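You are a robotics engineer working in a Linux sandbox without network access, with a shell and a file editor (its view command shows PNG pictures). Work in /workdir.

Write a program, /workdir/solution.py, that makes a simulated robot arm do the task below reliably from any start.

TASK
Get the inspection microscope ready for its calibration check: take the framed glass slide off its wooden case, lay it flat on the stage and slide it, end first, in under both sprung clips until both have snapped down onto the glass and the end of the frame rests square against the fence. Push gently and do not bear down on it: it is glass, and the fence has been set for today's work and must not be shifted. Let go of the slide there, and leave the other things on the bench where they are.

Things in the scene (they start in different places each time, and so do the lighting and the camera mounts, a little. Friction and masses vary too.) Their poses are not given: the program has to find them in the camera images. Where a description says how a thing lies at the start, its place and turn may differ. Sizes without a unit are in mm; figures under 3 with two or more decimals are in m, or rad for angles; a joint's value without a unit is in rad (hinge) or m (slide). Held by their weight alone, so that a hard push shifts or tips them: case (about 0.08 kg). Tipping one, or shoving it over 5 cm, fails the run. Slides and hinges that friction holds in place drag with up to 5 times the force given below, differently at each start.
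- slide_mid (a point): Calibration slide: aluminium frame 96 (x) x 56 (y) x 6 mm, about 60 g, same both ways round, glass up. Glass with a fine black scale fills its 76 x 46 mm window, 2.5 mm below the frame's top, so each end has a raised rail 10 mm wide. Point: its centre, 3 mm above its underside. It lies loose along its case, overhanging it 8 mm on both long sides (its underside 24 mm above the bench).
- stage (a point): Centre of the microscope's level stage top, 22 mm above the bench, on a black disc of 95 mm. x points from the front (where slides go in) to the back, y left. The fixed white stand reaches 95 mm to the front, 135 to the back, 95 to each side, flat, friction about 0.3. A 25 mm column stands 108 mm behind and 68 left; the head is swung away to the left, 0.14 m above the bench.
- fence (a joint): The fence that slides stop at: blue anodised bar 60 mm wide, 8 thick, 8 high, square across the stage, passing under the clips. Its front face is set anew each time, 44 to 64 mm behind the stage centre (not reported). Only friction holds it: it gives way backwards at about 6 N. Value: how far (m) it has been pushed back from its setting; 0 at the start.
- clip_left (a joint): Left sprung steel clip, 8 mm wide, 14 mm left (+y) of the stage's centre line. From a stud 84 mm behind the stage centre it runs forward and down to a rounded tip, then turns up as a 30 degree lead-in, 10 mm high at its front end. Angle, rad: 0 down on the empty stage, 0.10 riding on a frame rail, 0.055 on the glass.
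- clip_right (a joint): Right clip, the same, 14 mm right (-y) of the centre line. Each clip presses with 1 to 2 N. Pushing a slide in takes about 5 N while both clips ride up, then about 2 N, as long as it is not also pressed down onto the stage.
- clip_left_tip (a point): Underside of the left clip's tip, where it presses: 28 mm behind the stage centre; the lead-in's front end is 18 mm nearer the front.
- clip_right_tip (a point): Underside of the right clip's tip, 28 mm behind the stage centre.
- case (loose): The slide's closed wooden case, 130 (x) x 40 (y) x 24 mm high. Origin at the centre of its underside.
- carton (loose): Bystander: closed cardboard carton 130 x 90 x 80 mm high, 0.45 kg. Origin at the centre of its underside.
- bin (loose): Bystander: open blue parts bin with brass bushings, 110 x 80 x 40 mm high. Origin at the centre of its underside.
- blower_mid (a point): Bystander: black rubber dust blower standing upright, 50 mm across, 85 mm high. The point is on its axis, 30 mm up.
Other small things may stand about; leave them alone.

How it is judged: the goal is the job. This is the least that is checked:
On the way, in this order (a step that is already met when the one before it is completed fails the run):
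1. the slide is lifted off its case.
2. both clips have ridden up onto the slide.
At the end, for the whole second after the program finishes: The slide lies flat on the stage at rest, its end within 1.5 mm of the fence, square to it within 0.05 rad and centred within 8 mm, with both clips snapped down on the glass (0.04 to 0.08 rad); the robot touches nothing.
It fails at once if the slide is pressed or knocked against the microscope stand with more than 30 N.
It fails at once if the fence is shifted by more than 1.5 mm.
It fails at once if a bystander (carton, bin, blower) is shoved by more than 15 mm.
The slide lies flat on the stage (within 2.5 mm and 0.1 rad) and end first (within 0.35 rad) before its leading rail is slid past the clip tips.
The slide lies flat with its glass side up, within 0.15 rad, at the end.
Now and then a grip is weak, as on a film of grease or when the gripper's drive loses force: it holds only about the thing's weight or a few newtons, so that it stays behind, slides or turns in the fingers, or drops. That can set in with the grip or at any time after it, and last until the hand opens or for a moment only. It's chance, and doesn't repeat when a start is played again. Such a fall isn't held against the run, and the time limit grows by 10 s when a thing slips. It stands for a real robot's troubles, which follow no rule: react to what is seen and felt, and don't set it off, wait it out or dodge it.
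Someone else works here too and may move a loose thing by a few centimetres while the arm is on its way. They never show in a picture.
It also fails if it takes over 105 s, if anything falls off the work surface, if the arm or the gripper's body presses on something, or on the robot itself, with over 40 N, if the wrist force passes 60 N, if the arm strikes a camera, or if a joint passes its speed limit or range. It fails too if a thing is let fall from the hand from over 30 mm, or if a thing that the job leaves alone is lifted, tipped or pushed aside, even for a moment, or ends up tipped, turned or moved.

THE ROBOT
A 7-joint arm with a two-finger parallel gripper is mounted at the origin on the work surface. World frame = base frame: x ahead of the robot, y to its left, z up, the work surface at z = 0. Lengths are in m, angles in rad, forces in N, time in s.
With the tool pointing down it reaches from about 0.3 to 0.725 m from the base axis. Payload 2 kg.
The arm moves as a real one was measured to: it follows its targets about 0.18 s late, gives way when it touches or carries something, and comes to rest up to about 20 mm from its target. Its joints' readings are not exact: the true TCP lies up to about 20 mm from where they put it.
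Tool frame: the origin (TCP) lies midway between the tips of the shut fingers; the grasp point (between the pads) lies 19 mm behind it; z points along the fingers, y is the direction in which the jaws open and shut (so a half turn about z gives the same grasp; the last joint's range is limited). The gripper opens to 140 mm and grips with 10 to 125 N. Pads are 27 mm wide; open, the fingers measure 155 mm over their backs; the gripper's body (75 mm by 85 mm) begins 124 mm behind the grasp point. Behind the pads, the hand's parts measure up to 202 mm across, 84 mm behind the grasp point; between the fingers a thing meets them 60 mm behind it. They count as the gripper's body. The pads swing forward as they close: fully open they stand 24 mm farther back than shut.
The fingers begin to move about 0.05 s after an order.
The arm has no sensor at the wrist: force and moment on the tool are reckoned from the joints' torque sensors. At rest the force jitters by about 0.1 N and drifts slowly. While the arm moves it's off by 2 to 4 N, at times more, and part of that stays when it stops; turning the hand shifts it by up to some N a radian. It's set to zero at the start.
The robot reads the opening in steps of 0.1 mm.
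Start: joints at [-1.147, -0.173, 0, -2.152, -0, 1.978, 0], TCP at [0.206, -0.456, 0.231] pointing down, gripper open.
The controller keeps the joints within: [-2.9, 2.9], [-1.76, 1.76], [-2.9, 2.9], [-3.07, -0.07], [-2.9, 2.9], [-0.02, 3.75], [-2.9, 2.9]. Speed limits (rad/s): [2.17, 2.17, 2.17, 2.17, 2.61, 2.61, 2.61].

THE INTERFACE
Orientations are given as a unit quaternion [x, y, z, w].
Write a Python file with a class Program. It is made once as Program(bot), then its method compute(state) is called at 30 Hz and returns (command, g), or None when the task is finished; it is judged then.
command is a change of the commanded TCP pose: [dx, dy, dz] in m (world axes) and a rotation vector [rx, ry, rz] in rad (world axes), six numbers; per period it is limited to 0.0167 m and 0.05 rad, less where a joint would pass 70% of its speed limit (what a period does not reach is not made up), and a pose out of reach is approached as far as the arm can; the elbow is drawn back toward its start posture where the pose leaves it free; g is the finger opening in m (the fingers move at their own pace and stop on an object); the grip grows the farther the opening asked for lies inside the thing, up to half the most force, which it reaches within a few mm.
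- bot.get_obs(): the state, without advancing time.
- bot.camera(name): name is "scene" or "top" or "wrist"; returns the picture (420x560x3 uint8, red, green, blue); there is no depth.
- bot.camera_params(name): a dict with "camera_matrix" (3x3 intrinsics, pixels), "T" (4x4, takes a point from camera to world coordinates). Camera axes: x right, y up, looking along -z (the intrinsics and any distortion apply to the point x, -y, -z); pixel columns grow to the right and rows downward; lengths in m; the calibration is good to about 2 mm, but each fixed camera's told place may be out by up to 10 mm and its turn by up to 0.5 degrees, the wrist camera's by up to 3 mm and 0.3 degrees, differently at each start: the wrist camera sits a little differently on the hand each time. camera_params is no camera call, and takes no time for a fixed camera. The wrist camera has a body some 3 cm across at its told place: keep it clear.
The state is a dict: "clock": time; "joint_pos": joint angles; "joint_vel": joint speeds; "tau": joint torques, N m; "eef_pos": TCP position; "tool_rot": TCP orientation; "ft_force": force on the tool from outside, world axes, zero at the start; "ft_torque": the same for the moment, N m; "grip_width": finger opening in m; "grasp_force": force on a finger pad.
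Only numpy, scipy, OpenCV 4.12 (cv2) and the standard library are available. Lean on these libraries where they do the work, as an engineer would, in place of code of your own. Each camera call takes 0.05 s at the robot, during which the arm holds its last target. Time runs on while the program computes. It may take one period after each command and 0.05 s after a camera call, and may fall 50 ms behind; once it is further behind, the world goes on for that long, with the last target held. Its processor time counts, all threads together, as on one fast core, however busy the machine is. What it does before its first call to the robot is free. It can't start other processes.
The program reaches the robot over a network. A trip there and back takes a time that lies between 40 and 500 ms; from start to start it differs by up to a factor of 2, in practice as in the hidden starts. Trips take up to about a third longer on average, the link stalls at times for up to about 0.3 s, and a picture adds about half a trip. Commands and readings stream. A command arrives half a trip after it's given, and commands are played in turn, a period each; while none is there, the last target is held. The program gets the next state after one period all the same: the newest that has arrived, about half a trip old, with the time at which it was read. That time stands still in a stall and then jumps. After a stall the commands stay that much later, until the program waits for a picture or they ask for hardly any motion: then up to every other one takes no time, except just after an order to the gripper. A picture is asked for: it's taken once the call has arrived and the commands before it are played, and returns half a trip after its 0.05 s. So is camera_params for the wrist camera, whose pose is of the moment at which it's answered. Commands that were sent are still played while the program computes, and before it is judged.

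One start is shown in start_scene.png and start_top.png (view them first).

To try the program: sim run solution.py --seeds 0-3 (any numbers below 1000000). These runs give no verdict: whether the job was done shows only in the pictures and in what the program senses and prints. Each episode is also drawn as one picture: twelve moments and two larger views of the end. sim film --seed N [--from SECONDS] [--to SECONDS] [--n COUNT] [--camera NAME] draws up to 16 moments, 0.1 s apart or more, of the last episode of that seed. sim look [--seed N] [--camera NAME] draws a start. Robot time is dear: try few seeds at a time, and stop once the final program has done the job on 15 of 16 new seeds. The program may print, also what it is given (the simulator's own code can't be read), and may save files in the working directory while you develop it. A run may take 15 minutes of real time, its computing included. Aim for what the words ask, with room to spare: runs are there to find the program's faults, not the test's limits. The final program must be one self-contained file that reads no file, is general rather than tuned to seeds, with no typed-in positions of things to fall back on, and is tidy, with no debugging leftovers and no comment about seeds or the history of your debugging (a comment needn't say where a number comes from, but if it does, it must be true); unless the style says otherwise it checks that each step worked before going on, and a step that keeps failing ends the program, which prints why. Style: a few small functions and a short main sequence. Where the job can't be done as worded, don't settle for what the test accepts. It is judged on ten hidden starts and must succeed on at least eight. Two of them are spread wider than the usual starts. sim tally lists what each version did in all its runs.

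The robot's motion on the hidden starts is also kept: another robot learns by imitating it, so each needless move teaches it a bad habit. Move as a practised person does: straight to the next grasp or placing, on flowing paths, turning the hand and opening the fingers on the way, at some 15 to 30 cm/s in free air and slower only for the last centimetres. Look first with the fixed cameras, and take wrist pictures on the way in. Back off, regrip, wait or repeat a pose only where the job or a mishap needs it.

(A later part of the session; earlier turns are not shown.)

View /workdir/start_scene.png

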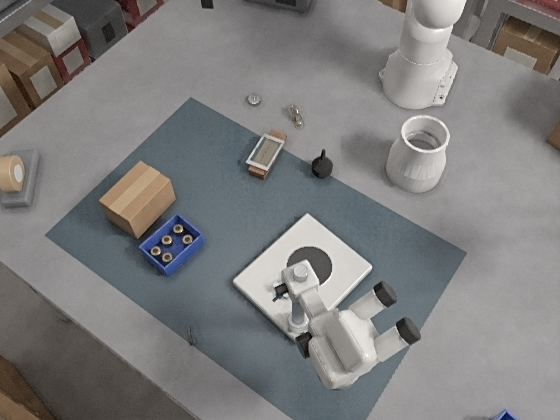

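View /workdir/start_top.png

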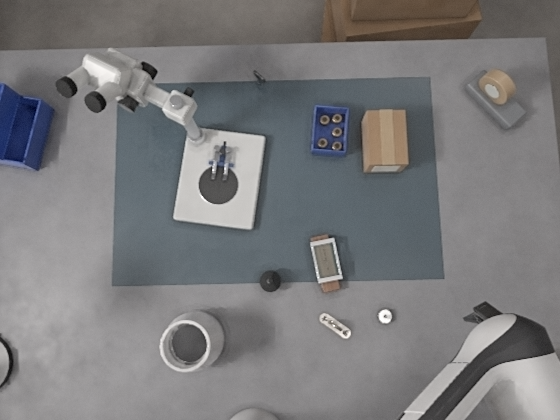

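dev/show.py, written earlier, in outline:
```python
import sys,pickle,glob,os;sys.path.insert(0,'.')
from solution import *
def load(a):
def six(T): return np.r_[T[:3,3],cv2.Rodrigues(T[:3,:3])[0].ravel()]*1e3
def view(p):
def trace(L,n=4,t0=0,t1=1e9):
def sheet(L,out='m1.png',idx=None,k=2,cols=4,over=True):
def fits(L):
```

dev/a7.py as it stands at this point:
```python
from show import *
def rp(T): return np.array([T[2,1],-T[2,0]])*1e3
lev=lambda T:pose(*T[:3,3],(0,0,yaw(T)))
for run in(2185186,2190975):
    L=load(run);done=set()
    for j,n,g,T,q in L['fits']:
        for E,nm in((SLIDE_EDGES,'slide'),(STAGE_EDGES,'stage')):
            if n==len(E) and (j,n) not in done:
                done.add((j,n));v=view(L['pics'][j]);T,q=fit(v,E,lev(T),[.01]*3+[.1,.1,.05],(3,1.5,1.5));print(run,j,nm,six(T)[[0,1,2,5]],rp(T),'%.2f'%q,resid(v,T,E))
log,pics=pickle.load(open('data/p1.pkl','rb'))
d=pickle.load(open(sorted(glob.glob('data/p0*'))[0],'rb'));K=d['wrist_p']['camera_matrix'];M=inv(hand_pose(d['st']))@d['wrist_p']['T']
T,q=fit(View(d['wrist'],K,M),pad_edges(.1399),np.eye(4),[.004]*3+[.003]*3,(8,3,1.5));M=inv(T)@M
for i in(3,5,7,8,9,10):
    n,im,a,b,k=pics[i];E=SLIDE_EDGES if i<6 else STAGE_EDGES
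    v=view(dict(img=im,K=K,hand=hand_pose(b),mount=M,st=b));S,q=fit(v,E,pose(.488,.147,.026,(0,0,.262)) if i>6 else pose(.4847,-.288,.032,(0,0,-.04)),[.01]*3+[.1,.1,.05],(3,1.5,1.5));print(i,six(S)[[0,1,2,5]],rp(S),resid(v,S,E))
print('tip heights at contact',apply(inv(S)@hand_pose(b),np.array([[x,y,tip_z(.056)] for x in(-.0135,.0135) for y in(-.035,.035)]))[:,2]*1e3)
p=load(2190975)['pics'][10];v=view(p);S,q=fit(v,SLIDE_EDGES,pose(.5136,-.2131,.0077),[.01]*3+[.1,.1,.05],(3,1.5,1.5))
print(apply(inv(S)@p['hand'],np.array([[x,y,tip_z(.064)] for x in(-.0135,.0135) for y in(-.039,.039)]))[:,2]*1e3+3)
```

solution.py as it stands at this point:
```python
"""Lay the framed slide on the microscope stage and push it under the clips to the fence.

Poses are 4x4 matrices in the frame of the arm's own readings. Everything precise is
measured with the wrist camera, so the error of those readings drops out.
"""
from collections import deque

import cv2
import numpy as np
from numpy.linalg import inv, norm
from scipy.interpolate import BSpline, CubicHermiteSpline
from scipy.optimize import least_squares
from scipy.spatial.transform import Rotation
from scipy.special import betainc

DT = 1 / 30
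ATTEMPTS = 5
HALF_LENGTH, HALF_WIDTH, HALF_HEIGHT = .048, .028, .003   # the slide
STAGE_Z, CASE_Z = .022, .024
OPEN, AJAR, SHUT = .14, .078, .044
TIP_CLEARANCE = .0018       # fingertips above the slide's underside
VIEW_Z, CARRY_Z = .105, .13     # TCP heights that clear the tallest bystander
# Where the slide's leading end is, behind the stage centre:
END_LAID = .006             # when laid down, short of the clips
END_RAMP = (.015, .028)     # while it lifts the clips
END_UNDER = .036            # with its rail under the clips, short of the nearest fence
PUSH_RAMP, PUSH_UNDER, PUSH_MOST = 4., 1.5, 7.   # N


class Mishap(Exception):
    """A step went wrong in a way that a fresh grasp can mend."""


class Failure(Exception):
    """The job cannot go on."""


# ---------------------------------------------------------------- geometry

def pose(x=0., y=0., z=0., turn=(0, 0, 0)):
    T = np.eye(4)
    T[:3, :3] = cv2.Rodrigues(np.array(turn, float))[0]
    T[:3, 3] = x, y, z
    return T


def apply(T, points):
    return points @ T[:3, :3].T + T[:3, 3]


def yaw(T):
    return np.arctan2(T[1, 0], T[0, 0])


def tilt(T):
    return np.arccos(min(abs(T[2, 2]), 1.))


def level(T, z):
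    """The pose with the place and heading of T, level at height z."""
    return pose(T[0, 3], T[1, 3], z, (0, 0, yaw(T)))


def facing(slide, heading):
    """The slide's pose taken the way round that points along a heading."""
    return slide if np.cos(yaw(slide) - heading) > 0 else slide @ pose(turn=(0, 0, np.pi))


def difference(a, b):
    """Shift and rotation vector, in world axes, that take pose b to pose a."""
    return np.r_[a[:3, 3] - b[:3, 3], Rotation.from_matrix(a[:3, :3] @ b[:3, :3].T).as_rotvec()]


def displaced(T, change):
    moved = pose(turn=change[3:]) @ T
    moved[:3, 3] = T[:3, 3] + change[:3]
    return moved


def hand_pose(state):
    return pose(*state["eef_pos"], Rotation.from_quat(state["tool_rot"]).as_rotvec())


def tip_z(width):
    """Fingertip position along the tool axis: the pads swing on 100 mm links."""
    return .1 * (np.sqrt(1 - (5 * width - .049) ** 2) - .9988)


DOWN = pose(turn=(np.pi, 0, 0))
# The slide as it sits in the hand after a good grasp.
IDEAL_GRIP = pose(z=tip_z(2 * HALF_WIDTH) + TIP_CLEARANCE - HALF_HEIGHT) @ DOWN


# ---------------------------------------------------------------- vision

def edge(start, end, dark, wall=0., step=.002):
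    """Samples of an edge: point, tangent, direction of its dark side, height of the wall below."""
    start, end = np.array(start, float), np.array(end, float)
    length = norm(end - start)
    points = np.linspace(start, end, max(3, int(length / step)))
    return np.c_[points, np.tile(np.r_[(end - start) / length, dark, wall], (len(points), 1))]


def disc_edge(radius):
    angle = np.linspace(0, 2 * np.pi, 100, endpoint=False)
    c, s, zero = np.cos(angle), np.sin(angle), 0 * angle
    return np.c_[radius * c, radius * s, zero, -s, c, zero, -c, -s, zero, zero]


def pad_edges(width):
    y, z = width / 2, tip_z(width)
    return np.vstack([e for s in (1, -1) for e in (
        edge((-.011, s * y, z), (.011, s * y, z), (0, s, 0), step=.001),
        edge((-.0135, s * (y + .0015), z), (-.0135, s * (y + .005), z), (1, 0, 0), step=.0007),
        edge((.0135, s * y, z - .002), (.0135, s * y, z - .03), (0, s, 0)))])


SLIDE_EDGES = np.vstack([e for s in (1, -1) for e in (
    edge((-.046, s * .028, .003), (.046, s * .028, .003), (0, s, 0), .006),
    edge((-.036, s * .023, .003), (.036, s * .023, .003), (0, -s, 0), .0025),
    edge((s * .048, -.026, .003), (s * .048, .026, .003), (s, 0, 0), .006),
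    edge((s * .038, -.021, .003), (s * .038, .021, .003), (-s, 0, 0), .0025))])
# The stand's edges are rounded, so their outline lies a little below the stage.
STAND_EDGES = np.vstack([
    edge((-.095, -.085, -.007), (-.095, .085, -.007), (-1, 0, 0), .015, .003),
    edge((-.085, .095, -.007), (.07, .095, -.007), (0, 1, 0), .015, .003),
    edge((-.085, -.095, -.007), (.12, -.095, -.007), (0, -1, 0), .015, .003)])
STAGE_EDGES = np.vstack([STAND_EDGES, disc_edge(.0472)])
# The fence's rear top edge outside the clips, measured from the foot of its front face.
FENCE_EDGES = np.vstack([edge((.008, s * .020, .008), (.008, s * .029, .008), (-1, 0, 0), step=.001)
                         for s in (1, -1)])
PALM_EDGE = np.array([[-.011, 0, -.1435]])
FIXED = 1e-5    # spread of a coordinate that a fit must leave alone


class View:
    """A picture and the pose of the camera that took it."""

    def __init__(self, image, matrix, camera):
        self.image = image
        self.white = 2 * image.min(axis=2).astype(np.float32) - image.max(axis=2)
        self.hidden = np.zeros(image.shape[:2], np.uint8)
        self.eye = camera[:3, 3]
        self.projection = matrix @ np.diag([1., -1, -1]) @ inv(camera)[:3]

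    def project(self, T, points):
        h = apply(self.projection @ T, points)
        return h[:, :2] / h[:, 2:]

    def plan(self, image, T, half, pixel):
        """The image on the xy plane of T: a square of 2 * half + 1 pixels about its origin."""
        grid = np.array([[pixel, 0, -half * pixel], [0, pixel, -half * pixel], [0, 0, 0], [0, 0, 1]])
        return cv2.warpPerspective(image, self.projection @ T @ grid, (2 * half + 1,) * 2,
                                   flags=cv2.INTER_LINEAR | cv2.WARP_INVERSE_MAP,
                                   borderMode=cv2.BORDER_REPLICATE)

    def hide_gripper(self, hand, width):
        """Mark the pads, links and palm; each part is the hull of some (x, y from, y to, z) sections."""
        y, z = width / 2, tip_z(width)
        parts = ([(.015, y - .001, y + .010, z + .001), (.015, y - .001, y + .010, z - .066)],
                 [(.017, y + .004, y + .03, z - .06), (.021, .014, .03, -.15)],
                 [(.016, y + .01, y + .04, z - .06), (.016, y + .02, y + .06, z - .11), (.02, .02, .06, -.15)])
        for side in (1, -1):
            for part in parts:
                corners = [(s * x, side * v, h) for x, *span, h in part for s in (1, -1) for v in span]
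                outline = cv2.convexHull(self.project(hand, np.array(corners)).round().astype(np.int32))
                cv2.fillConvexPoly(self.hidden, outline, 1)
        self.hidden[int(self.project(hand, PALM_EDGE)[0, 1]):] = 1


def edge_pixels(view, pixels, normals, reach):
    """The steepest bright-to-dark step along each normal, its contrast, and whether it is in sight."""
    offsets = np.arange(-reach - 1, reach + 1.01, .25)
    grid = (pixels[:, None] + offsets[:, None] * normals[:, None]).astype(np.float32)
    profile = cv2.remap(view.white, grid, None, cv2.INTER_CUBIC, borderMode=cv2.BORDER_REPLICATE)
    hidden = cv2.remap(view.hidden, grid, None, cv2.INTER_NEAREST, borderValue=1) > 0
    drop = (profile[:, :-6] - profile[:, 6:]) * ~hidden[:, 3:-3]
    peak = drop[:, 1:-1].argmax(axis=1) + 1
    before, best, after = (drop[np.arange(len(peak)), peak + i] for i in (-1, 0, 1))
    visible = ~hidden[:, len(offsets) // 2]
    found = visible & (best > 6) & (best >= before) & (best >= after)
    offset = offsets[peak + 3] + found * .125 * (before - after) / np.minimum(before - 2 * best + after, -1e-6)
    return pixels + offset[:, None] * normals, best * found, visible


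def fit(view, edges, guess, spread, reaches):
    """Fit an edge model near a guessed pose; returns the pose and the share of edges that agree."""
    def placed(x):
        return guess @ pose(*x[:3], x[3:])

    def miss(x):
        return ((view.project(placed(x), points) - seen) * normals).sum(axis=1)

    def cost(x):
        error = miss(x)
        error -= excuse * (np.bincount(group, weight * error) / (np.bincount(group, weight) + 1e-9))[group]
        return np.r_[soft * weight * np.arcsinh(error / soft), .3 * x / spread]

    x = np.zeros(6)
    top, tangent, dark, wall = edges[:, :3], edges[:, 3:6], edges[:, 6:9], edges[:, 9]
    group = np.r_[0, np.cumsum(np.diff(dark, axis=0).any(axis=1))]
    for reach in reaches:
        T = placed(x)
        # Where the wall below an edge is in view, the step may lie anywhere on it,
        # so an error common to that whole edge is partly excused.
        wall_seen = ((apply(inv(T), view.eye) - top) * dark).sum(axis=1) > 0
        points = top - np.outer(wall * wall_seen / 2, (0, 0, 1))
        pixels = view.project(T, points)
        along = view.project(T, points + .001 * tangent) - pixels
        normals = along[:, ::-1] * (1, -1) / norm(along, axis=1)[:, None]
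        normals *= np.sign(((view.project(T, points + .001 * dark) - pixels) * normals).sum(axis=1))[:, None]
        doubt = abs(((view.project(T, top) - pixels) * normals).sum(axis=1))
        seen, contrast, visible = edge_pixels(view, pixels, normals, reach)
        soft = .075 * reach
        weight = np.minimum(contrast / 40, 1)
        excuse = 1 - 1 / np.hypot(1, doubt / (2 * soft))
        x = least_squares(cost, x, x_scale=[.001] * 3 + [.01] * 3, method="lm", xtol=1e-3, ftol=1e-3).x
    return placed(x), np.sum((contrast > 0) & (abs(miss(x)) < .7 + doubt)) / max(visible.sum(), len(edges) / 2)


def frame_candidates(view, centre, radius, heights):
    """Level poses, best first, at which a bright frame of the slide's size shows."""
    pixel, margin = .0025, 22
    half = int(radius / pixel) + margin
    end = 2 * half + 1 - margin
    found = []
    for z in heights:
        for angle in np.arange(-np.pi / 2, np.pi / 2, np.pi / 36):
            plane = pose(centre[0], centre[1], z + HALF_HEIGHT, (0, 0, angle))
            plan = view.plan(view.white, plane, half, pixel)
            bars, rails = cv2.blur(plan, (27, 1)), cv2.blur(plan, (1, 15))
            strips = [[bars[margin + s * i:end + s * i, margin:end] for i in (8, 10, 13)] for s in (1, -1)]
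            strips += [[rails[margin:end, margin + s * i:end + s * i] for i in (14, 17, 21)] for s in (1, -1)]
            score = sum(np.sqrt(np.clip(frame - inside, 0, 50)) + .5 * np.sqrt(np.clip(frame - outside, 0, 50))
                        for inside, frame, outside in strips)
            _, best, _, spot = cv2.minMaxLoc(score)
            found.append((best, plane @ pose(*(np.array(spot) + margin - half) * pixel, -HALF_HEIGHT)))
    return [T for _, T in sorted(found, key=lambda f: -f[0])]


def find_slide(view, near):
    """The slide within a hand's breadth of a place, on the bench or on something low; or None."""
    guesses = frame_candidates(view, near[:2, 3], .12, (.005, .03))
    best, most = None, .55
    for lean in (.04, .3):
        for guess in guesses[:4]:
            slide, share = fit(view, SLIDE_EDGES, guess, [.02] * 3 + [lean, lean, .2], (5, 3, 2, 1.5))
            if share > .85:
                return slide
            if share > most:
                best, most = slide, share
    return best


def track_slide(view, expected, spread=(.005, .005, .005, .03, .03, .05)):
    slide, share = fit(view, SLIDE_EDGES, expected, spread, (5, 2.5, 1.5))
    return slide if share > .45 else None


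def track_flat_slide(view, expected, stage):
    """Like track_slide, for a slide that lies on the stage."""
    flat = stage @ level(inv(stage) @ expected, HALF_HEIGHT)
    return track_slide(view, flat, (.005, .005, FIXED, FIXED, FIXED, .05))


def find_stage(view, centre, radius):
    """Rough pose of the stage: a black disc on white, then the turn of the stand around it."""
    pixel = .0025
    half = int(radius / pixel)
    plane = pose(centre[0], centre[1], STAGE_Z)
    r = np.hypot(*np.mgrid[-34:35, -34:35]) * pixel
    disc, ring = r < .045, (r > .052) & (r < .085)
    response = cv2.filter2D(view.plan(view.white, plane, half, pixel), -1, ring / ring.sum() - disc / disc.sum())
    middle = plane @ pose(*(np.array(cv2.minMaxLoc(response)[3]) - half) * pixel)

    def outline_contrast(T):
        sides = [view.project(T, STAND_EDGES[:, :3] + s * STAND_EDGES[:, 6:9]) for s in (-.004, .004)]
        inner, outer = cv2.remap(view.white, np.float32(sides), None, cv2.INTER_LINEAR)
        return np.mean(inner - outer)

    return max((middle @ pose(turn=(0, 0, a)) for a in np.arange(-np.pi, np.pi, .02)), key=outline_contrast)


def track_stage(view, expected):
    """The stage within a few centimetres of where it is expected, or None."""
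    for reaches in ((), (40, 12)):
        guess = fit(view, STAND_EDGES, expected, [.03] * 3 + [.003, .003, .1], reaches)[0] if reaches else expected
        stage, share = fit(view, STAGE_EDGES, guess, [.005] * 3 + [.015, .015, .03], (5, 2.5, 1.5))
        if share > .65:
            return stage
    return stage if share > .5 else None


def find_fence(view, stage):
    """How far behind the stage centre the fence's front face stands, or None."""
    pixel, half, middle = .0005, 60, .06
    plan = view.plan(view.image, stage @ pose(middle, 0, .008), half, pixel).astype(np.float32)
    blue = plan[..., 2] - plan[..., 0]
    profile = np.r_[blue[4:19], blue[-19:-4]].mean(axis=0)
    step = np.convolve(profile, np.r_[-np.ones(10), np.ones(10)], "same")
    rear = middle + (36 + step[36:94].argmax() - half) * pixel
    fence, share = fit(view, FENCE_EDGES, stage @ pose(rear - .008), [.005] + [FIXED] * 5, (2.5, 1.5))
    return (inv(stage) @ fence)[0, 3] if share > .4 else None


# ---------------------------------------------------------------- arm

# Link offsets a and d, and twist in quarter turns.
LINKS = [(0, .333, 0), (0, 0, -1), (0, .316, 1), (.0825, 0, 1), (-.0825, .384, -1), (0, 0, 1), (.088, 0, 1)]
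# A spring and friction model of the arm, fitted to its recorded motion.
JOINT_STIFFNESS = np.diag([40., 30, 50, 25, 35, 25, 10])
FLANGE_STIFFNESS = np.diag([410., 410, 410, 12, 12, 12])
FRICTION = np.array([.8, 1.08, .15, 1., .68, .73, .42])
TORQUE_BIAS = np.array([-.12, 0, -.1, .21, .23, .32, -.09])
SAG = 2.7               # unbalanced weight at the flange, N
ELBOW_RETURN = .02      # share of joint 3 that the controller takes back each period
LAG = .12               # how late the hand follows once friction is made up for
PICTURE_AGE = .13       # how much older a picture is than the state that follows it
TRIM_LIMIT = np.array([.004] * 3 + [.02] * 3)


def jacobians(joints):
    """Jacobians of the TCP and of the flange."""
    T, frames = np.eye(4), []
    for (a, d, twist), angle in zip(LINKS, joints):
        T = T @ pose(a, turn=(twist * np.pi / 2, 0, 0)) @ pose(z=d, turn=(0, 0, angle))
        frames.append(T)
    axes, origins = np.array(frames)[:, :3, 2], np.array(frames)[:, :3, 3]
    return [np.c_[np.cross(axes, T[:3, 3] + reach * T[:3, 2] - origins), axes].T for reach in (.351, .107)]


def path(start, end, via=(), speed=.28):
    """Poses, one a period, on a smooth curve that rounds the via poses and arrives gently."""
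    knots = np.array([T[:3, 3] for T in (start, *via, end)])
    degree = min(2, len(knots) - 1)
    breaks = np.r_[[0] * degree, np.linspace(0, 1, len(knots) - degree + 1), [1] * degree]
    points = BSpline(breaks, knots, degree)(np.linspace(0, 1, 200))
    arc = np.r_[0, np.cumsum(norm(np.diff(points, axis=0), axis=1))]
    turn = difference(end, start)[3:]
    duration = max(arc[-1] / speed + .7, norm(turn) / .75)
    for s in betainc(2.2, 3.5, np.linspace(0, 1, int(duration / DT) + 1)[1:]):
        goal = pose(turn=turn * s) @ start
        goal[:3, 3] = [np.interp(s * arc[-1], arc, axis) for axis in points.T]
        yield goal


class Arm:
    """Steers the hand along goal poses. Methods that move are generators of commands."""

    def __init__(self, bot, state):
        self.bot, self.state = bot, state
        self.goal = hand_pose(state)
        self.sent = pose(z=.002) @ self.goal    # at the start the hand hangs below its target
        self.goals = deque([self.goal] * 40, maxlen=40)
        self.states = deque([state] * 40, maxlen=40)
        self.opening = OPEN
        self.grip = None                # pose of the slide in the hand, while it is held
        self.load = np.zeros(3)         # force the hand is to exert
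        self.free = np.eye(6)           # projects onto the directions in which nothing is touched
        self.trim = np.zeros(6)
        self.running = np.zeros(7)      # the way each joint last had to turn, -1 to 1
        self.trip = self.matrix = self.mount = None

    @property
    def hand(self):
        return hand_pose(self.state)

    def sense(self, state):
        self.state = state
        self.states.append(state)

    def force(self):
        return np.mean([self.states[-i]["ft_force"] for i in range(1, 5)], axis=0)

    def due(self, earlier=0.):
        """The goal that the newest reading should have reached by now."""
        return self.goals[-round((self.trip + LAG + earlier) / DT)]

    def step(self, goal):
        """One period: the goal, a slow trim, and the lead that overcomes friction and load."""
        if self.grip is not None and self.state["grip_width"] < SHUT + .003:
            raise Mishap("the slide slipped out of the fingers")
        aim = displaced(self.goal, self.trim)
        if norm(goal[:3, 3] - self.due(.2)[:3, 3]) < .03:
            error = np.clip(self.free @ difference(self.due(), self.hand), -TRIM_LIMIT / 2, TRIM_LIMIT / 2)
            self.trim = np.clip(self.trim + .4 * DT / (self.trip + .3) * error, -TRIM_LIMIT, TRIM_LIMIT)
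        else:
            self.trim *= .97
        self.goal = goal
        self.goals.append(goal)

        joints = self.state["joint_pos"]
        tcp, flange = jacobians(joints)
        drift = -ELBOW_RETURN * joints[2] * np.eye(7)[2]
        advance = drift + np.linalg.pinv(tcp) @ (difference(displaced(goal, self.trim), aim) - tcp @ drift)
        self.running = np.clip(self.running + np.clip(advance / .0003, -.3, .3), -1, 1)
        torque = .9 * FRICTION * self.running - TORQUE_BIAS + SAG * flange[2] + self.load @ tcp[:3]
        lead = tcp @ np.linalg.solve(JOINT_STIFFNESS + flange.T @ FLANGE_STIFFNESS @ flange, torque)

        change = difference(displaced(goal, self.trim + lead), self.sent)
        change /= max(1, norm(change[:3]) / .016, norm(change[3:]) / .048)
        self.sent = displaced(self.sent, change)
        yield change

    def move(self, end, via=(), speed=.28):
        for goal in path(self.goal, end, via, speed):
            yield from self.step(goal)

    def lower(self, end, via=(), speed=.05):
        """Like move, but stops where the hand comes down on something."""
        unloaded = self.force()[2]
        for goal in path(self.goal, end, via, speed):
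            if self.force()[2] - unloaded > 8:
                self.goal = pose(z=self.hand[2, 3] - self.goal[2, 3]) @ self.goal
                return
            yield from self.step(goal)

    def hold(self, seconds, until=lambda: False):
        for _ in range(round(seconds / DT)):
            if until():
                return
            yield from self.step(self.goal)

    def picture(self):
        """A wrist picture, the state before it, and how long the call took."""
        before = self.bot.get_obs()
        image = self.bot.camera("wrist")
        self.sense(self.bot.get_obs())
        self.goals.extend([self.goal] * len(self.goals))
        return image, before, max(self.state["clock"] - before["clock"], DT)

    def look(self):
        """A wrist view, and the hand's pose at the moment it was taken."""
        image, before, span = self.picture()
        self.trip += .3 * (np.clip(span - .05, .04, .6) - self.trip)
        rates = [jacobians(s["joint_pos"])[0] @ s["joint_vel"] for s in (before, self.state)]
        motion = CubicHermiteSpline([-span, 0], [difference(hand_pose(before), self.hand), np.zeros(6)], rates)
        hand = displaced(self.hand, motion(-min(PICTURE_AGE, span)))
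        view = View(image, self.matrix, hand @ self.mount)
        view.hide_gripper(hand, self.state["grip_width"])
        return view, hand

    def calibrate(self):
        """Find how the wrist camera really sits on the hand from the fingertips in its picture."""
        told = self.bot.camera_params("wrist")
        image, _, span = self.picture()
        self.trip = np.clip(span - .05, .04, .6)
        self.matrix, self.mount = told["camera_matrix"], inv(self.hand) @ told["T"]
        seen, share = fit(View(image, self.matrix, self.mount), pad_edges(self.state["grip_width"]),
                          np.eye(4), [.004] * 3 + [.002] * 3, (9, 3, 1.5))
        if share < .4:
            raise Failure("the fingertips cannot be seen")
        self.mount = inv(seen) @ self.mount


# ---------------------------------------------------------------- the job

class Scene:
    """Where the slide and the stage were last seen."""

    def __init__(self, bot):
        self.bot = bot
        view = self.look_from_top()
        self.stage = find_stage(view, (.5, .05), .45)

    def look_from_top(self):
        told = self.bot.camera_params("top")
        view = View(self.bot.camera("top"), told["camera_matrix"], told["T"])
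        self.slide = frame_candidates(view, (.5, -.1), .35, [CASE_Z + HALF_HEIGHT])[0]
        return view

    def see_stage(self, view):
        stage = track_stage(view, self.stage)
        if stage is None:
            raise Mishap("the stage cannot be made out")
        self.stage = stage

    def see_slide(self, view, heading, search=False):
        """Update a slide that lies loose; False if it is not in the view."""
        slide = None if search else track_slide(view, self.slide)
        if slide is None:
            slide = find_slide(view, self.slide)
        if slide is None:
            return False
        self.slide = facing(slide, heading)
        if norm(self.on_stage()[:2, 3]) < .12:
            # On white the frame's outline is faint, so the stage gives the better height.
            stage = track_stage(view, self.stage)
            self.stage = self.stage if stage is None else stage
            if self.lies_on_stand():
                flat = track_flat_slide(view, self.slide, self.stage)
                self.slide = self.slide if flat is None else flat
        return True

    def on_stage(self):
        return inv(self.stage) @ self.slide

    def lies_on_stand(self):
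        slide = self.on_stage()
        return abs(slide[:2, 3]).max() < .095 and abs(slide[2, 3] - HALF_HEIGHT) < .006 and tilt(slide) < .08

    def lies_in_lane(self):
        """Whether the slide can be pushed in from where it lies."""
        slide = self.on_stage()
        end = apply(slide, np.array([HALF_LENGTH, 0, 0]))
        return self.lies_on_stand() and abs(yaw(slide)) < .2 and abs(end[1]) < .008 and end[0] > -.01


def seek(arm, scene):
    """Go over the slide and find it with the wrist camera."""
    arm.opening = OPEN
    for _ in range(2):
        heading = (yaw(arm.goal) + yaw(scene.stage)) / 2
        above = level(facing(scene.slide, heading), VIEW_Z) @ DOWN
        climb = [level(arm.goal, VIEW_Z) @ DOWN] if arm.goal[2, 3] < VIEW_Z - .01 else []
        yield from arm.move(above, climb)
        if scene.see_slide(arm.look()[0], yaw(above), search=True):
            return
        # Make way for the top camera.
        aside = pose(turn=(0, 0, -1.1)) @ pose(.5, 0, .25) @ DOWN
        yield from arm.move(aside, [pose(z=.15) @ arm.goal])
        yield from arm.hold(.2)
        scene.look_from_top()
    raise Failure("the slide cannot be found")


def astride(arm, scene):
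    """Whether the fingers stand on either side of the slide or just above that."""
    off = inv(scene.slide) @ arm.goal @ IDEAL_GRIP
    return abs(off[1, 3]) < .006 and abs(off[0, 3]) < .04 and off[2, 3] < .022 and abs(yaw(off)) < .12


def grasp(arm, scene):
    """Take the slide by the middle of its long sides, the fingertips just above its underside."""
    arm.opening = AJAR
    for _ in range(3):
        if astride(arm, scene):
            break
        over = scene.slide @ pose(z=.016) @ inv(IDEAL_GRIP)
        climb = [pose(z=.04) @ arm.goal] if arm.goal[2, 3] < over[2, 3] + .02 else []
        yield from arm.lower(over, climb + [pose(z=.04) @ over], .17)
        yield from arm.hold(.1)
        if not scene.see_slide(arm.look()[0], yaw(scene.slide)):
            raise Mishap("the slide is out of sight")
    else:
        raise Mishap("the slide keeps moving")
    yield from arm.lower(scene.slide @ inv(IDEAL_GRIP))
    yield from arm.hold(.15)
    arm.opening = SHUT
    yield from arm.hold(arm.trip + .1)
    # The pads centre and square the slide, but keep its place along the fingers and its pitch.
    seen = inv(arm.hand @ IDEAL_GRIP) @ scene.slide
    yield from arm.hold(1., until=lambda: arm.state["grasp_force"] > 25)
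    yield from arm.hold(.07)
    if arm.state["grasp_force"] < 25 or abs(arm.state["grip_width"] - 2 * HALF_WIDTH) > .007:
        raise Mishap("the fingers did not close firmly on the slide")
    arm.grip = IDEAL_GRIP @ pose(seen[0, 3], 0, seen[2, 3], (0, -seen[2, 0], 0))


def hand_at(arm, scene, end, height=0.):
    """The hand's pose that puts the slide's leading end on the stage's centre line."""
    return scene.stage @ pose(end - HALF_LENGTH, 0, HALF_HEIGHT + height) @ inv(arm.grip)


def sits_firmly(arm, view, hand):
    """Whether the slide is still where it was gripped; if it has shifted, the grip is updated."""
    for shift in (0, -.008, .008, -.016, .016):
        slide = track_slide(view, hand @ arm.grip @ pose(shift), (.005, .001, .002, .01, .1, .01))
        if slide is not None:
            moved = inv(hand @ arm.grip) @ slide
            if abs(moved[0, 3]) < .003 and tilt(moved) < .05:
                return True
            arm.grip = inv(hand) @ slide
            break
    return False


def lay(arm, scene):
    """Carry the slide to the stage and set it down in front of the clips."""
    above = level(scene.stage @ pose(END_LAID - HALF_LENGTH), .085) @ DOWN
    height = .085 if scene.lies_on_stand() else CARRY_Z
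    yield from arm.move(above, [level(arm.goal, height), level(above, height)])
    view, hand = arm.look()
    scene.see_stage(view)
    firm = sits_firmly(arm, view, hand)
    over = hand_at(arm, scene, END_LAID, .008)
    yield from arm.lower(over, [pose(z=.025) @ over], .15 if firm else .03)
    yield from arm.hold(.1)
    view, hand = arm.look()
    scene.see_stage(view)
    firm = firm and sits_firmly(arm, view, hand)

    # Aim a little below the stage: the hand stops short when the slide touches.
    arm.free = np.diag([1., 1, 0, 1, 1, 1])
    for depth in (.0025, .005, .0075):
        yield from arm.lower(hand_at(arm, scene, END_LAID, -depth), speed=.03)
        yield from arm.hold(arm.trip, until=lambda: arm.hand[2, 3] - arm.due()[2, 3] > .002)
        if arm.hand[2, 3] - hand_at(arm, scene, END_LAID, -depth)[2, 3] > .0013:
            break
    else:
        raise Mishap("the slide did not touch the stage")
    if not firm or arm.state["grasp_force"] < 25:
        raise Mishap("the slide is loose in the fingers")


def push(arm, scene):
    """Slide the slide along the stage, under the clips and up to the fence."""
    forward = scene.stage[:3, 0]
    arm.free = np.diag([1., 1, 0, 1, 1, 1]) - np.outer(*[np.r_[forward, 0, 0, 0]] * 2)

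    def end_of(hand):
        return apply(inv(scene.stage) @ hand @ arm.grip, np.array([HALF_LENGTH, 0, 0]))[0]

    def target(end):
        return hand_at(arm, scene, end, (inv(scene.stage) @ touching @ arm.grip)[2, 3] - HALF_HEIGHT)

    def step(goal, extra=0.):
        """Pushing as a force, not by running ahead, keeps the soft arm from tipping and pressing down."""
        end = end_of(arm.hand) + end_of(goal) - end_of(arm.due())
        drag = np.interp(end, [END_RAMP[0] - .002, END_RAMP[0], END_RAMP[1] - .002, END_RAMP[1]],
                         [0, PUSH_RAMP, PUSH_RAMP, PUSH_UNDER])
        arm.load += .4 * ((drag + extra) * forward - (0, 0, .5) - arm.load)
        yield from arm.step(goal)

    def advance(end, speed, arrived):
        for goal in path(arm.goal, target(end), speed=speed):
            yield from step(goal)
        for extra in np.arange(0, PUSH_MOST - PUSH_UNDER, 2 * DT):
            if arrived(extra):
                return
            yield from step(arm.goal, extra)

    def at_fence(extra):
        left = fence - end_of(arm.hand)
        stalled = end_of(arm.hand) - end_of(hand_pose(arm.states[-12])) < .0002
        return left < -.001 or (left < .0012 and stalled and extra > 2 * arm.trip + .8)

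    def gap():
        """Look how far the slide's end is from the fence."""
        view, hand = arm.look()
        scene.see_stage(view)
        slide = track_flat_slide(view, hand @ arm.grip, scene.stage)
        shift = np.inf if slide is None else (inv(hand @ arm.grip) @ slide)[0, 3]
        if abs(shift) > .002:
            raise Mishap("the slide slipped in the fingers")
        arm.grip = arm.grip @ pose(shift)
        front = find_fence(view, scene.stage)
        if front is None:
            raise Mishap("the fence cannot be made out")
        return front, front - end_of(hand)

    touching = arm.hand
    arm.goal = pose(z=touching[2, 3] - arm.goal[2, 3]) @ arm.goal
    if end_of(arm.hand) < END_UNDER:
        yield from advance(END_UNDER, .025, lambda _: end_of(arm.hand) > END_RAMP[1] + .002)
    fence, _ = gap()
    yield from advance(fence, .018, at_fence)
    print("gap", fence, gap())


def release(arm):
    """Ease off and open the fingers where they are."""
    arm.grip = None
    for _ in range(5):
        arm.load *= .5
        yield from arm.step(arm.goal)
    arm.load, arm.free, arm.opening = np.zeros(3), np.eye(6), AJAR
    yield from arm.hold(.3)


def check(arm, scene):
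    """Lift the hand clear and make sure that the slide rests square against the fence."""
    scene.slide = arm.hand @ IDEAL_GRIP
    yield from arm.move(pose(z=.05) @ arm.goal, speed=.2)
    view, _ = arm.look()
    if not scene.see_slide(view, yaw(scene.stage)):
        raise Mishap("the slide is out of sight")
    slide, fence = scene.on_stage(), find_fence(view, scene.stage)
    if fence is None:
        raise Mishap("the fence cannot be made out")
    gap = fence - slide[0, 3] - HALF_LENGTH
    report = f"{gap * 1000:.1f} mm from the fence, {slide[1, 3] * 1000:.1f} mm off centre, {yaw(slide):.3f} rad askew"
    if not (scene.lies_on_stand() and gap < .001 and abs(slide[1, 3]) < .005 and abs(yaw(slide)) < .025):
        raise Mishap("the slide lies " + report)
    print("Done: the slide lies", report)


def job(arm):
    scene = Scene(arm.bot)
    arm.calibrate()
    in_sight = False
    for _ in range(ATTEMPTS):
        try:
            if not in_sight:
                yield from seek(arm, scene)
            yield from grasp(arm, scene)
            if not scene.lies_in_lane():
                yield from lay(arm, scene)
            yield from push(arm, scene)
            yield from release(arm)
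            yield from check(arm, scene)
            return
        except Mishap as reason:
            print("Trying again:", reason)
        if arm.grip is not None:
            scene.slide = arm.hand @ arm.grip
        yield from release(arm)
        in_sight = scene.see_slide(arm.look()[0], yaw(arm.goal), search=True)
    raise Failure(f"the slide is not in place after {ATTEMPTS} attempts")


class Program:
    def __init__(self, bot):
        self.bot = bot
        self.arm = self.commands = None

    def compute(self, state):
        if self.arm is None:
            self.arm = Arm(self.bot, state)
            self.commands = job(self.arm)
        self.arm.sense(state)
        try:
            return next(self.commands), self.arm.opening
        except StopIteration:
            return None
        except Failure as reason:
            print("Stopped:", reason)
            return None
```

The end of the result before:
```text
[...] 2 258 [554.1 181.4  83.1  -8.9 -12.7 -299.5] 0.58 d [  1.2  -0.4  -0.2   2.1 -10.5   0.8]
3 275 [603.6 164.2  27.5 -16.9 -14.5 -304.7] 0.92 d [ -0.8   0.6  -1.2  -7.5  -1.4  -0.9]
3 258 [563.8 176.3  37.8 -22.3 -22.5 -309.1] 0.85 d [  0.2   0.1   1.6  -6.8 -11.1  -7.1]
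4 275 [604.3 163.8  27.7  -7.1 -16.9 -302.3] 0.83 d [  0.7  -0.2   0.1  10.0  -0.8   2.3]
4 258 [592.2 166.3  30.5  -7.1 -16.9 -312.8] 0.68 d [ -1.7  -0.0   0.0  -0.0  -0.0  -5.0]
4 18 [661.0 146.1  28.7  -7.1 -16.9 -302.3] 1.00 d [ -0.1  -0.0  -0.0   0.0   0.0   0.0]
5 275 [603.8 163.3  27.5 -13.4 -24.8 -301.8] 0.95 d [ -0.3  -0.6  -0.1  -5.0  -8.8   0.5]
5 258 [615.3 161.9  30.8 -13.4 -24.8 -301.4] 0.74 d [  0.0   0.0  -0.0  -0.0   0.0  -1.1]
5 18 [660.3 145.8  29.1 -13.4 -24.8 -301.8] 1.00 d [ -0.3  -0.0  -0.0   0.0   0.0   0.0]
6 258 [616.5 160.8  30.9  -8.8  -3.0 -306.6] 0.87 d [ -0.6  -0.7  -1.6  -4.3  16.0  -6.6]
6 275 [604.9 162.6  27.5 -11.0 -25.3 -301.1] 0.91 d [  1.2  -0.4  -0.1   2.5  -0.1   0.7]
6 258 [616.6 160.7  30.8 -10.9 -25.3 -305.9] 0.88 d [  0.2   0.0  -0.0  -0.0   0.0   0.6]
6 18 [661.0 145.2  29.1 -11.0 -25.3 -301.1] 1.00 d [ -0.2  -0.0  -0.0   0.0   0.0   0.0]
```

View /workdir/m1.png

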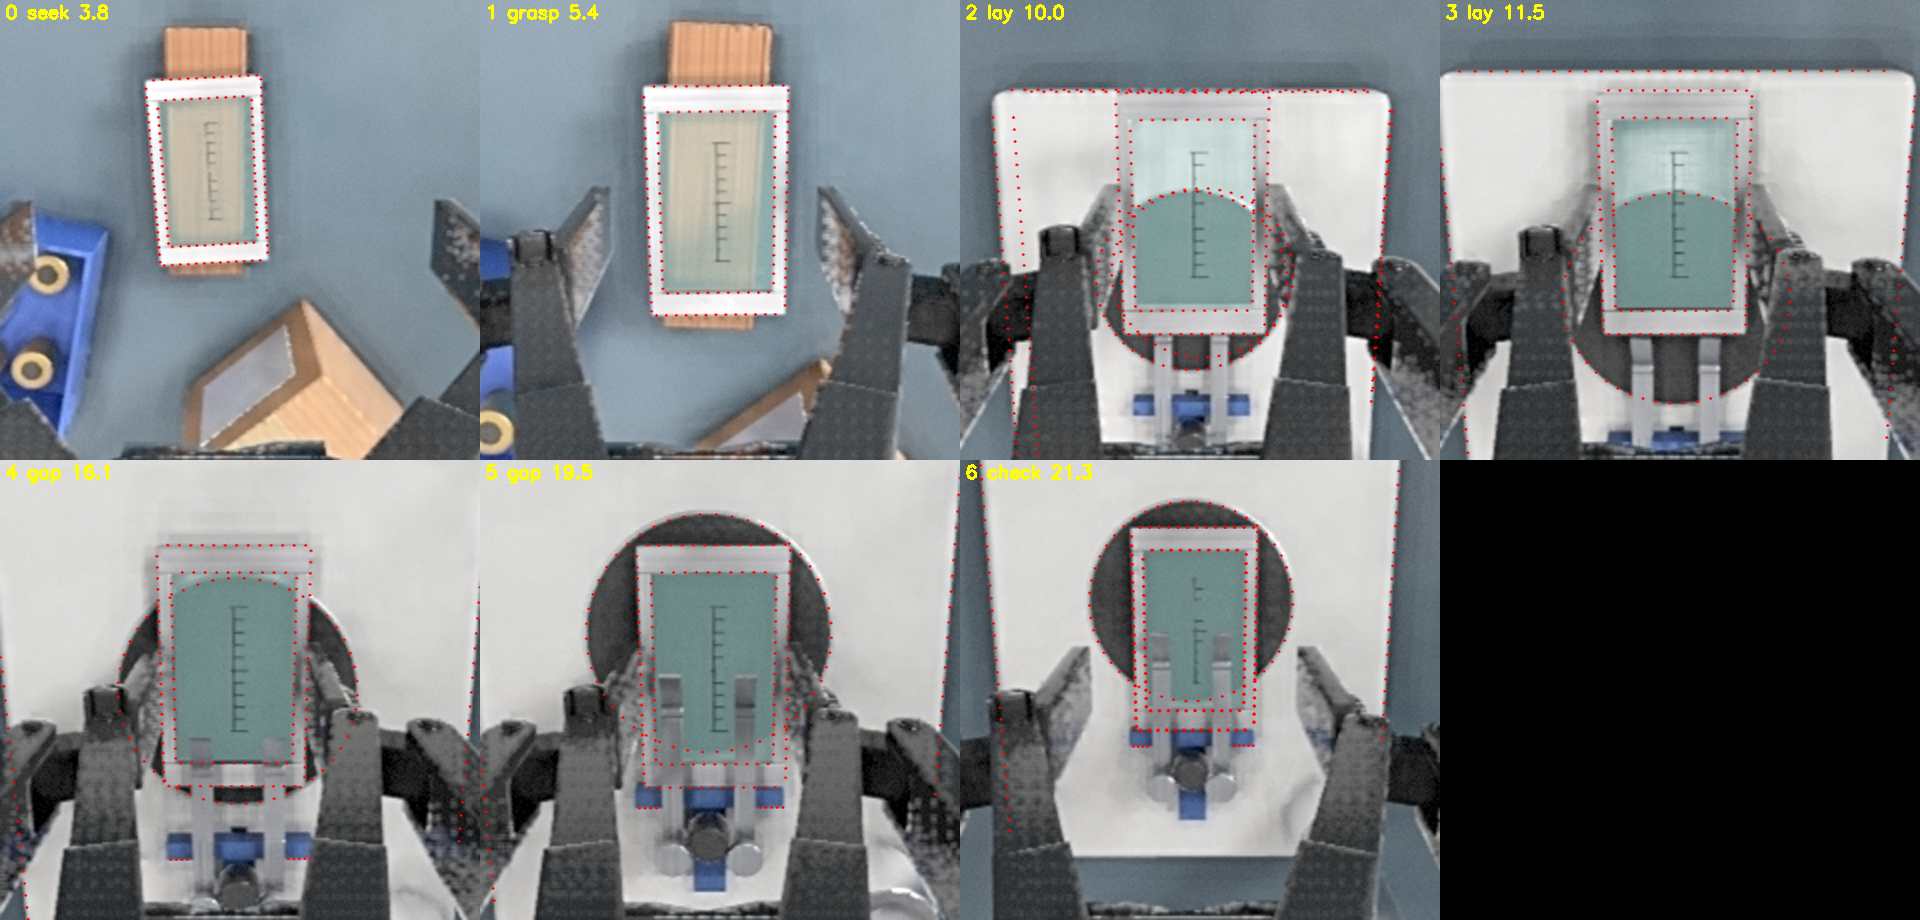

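```bash
cd /workdir; python3 - <<'E'
s=open('solution.py').read()
def rep(a,b):
    global s
    assert a in s,a
    s=s.replace(a,b)
rep('''        self.white = 2 * image.min(axis=2).astype(np.float32) - image.max(axis=2)
''','''        # High on bare metal and white paint, low on anything dark, coloured or seen through the green glass.
        rgb = image.astype(np.float32)
        green = cv2.GaussianBlur(rgb @ np.float32([-1.5, 3, -1.5]), (3, 3), 0)
        red, _, blue = cv2.split(rgb)
        self.white = np.minimum(red, blue) - abs(red - blue) - green
''')
rep('''        self.running = np.clip(''','''        stiffness = JOINT_STIFFNESS + flange.T @ FLANGE_STIFFNESS @ flange
        advance += np.linalg.solve(stiffness, (self.load - self.applied) @ tcp[:3])
        self.applied = self.load.copy()
        self.running = np.clip(''')
rep("np.linalg.solve(JOINT_STIFFNESS + flange.T @ FLANGE_STIFFNESS @ flange, torque)","np.linalg.solve(stiffness, torque)")
rep("        self.free = np.eye(6)  ","        self.applied = np.zeros(3)\n        self.free = np.eye(6)  ")
rep('''        end = end_of(arm.hand) + end_of(goal) - end_of(arm.due())
        drag = np.interp(end, [END_RAMP[0] - .002, END_RAMP[0], END_RAMP[1] - .002, END_RAMP[1]],
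                         [0, PUSH_RAMP, PUSH_RAMP, PUSH_UNDER])
        arm.load += .4 * ((drag + extra) * forward - (0, 0, .5) - arm.load)
''','''        drag = min(np.interp(end_of(goal), [END_RAMP[0], END_RAMP[0] + .005], [0, PUSH_RAMP]),
                   np.interp(end_of(arm.hand), [END_RAMP[1] - .004, END_RAMP[1]], [PUSH_RAMP, PUSH_UNDER]))
        arm.load += .4 * ((drag + extra) * forward - (0, 0, 1.) - arm.load)
''')
rep("END_UNDER = .036","END_UNDER = .034");rep("= 4., 1.5, 7.","= 4.5, 1.5, 7.")
rep('["grasp_force"] < 25:\n        raise Mishap("the slide is loose','["grasp_force"] < 10:\n        raise Mishap("the slide is loose')
rep("(.005, .001, .002, .01, .1, .01)","(.005, .001, .002, .01, .02, .01)")
open('solution.py','w').write(s)
E
cat > dev/a9.py <<'E'
from show import *
import time
END=np.vstack([edge((.048,a,.003),(.048,b,.003),(1,0,0),step=.001) for a,b in((-.027,-.02),(-.008,.008),(.02,.027))])
for run in sys.argv[1:]:
  L=load(run);ims=[]
  for i,p in enumerate(L['pics']):
    v=view(p);H=p['hand'];s=find_slide(v,H);print(i,p['where'],None if s is None else (six(s),fit(v,SLIDE_EDGES,s,[.01]*6,(1.5,))[1]))
    ims.append(np.clip(v.white[130:360,160:400]*.8+40,0,255).astype(np.uint8))
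    st=[T for j,n,g,T,q in L['fits'] if j==i and n==len(STAGE_EDGES)]
    if st:
        S=track_stage(v,st[-1]);f=find_fence(v,S);T=track_flat_slide(v,H@IDEAL_GRIP@pose(-.002) if p['where']!='check' else s,S)
        print('    stage',six(S),f)
        if T is not None and f:
            T2,q=fit(v,END,T,[.005]+[FIXED]*5,(2.5,1.5));print('    gap %.2f %.2f'%tuple((f-.048-(inv(S)@x)[0,3])*1e3 for x in(T,T2)),q,resid(v,T,SLIDE_EDGES))
        T,q=fit(v,SLIDE_EDGES,H@IDEAL_GRIP,(.005, .001, .002, .01, .02, .01),(5,2.5,1.5));print('    in hand',six(inv(H@IDEAL_GRIP)@T),q)
cv2.imwrite('m2.png',cv2.resize(np.vstack([np.hstack(ims[1:4]),np.hstack(ims[4:7])]),None,fx=2.5,fy=2.5))
E
python3 dev/a9.py 2185186 2194928;  python3 dev/a7.py | cut -c1-70
```

View /workdir/m2.png

```text
0 job (array([582.6, -241.3,  31.9, -25.8,   1.1, -218.4]), np.float64(1.0))
1 job (array([580.1, -240.7,  30.9, -29.3,  -1.4, -219.1]), np.float64(0.9883720930232558))
2 job None
    stage [605.2 164.2  25.8  -7.3 -13.9 -305.4] 0.05966124741246848
    in hand [ -0.4  -0.1  -0.2 -13.9   2.6  -0.7] 0.5046296296296297
3 job (array([564.5, 175.1,  31.7, -51.5,   8.6, -312.7]), np.float64(0.7255813953488373))
    stage [603.0 163.9  26.8  -8.7 -15.0 -301.0] None
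    in hand [ -1.2   0.1   1.5 -18.6  -3.4  -8.2] 0.7383177570093458
4 job (array([564.9, 175.4,  32.5, -57.4,   6.4, -303.6]), np.float64(0.7255813953488373))
5 job (array([579.3, 170.7,  33.1, -53.3,  26.5, -299.1]), np.float64(0.719626168224299))
    stage [603.9 163.3  27.4  -6.8 -12.6 -302.0] 0.059677869441141174
    gap 36.65 36.62 0.9285714285714286  0.17( 20) -0.26( 47)  0.42(104) -0.48( 97)  0.26( 40) -0.35( 43) -1.61( 13) -0.02( 57)
    in hand [ -1.2   0.1   1.6 -16.5  -3.1  -7.9] 0.7289719626168224
0 seek (array([580.6, -242.3,  33.4, -28.7,   4.2, -222.0]), np.float64(1.0))
1 grasp (array([580.6, -241.0,  31.8, -35.0,   1.4, -219.1]), np.float64(1.0))
2 lay None
    stage [604.2 163.4  28.8 -10.1 -14.4 -303.9] 0.059999330720928445
    in hand [  0.6  -0.1  -0.9  -3.8   5.3  -4.0] 0.593607305936073
3 lay (array([563.8, 176.3,  37.8, -25.9, -21.3, -309.5]), np.float64(0.8493150684931506))
    stage [603.7 164.3  27.5 -19.0 -14.8 -304.9] None
    in hand [ -0.2   0.1   0.1  -6.3  -8.7  -6.9] 0.8545454545454545
4 gap (array([591.7, 166.5,  31.8, -10.6, -10.4, -311.3]), np.float64(0.6744186046511628))
    stage [604.3 163.8  27.7  -6.8 -17.3 -302.2] 0.059383783022385006
    gap 23.76 23.59 1.0  0.13( 78) -0.24( 43)  0.17(104) -0.63( 91) -0.20( 79) -0.25( 61) -2.04( 19) -0.16( 44)
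    in hand [ -2.6  -0.0  -0.6  -0.7  16.0  -3.4] 0.6604651162790698
5 gap (array([615.5, 161.7,  30.7,  -4.6,   2.5, -304.7]), np.float64(0.7142857142857143))
    stage [603.8 163.4  27.6 -13.6 -24.9 -301.8] 0.0591271522370459
    gap -0.40 0.12 0.9642857142857143 -0.05( 88) -0.12( 42) -0.60( 79)  0.15( 38)  0.07(109) -0.45( 46) -0.39(117) -0.04( 72)
    in hand [ -1.9  -0.1  -1.7  -0.2  21.0  -4.0] 0.7465437788018433
6 check (array([616.5, 160.8,  30.9,  -9.7,  -1.2, -306.7]), np.float64(0.875968992248062))
    stage [604.9 162.6  27.5 -10.6 -25.0 -301.0] 0.058796331698920956
    gap -1.08 -0.47 1.0  0.10( 94)  0.01( 64) -0.59( 72)  0.43( 40)  0.06(109)  0.07( 63) -0.19(110) -0.01( 80)
    in hand [  4.2  -3.6  -4.9   0.0  -2.5  14.9] 0.2713178294573643
2185186 0 slide [582.6 -241.3  31.9 -218.5] [-27.3  -1.9] 1.00  0.11(1
2185186 1 slide [580.1 -240.7  30.9 -219.1] [-29.7  -4.5] 0.99 -0.01( 
2185186 2 stage [605.2 164.3  25.7 -305.6] [ -7.2 -15.6] 0.77  0.50( 9
2185186 3 stage [603.0 164.0  26.8 -301.0] [ -8.5 -16.3] 0.88  0.09( 9
2185186 5 stage [603.9 163.3  27.4 -302.1] [ -4.6 -13.9] 0.89 -0.11(11
2190975 0 slide [452.0 -325.5  33.0 155.3] [-28.3  23.0] 1.00  0.14(11
2190975 1 slide [451.6 -323.6  31.8 150.9] [-48.3   6.7] 0.91 -0.05(10
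2190975 2 slide [452.3 -323.0  31.6 152.5] [-48.1   3.0] 0.94 -0.04(11
2190975 3 slide [452.2 -323.3  31.7 150.8] [-33.6   5.1] 0.83  0.08(11
2190975 4 slide [452.4 -323.5  31.7 149.5] [-36.9   2.2] 0.83 -0.02(11
2190975 5 slide [452.8 -323.5  31.5 149.9] [-34.5  -2.0] 0.87 -0.02(11
2190975 6 slide [452.6 -323.4  31.6 149.8] [-32.8  -0.4] 0.84 -0.02(11
2190975 7 slide [511.7 -212.6  16.8  -0.2] [ -1.8  -8.2] 0.90 -0.03(12
2190975 8 slide [513.7 -213.2   7.7  -2.9] [ -1.7 -10.1] 0.86 -0.05(12
2190975 9 slide [513.9 -213.3   7.4  -3.2] [-30.4  -0.9] 0.91  0.02(10
2190975 10 slide [513.6 -213.1   7.7  -2.2] [-36.8  -8.0] 0.85 -0.05(1
2190975 11 slide [513.8 -215.5   9.1  -7.3] [-25.8  -9.3] 0.90  0.13(1
3 [484.5 -289.1  31.7 -43.2] [-30.6  -3.4]  0.06( 77)  0.07( 74) -0.05
5 [484.8 -287.1  31.7 -42.4] [-29.0  -7.7] -0.08( 81) -0.20( 82) -0.02
7 [489.0 146.1  28.4 257.0] [-13.7  -7.8]  0.56( 63)  0.03( 73)  0.02(
8 [487.4 147.6  27.7 258.8] [ -5.4 -12.9]  0.85( 58)  0.08( 78) -0.01(
9 [488.0 148.0  26.7 258.1] [-14.5 -11.4] -0.09( 70)  0.11( 68)  0.14(
10 [486.7 148.6  27.3 259.7] [ -9.6 -12.8]  1.28( 56)  0.08( 73)  0.04
tip heights at contact [  2.5   1.2   1.9   0.6]
[  3.6   0.7   3.4   0.5]
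```

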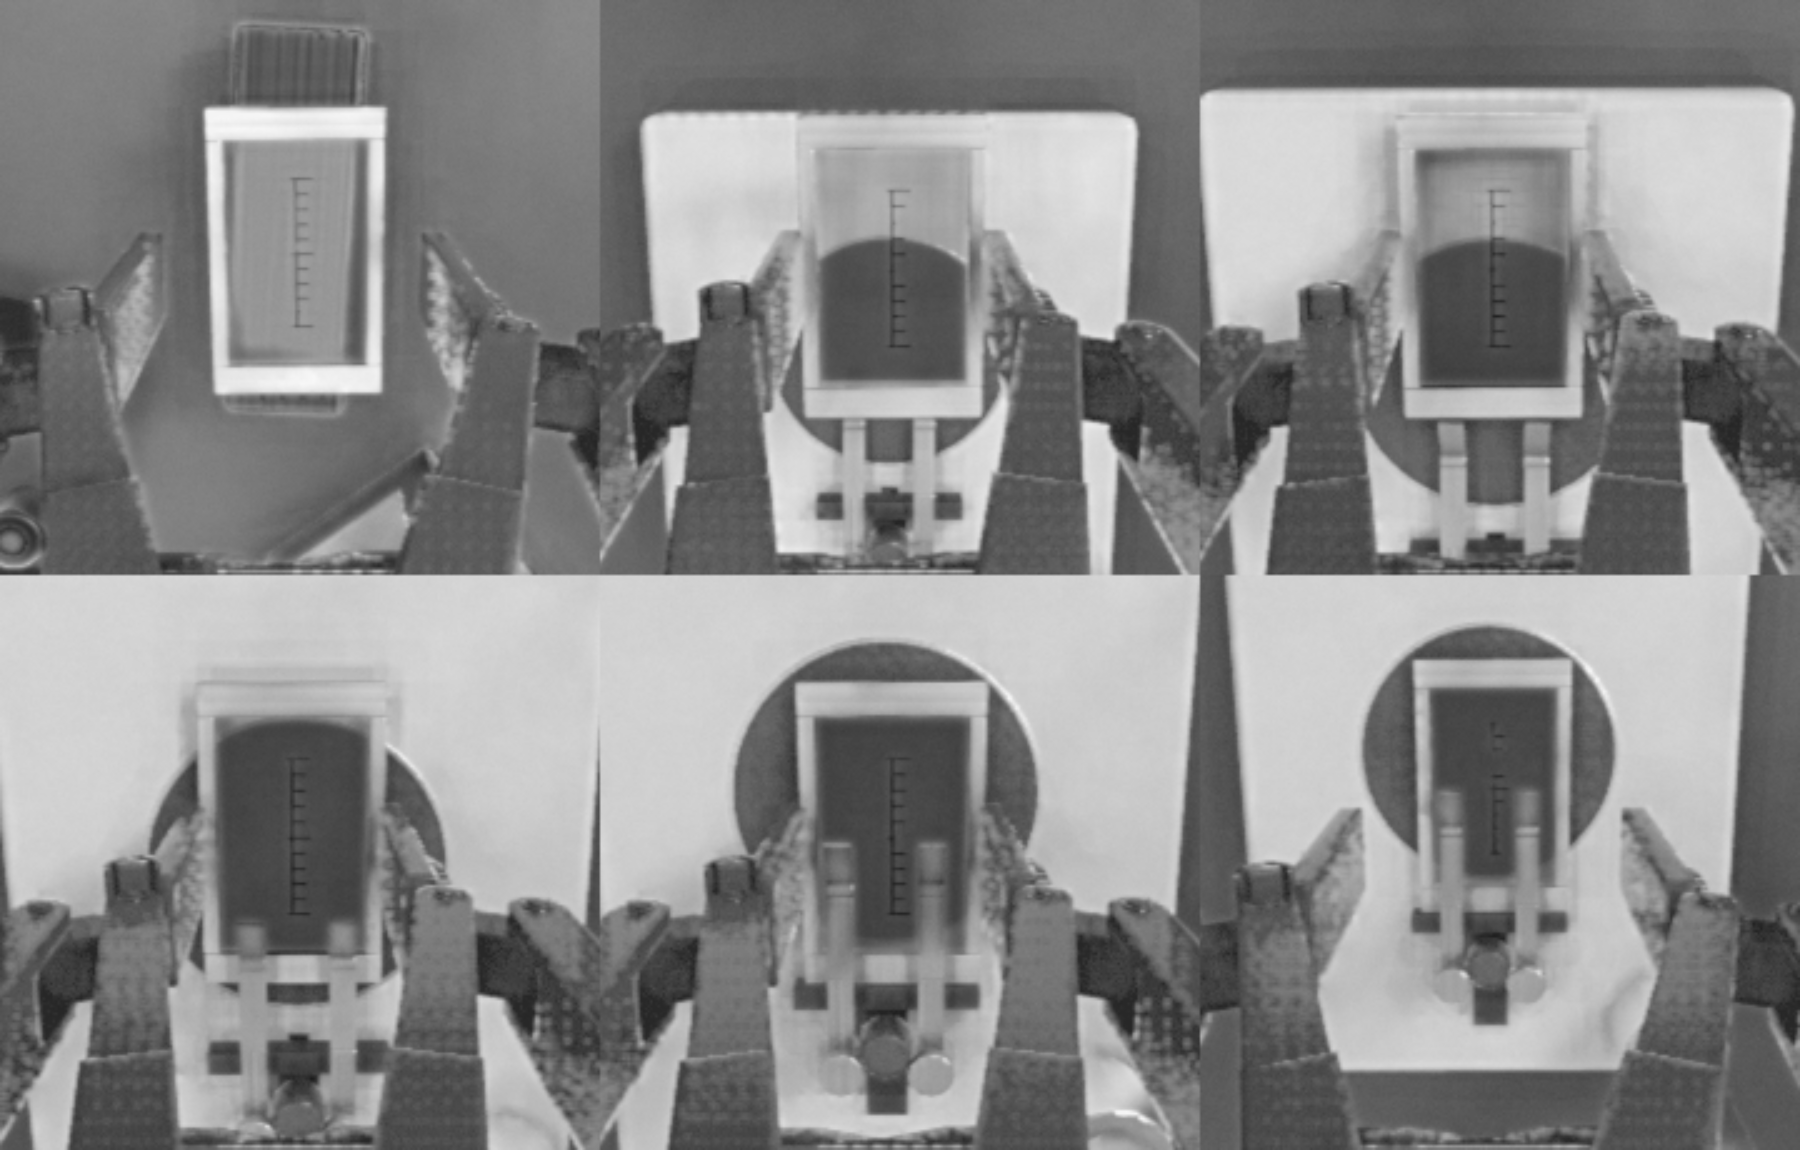

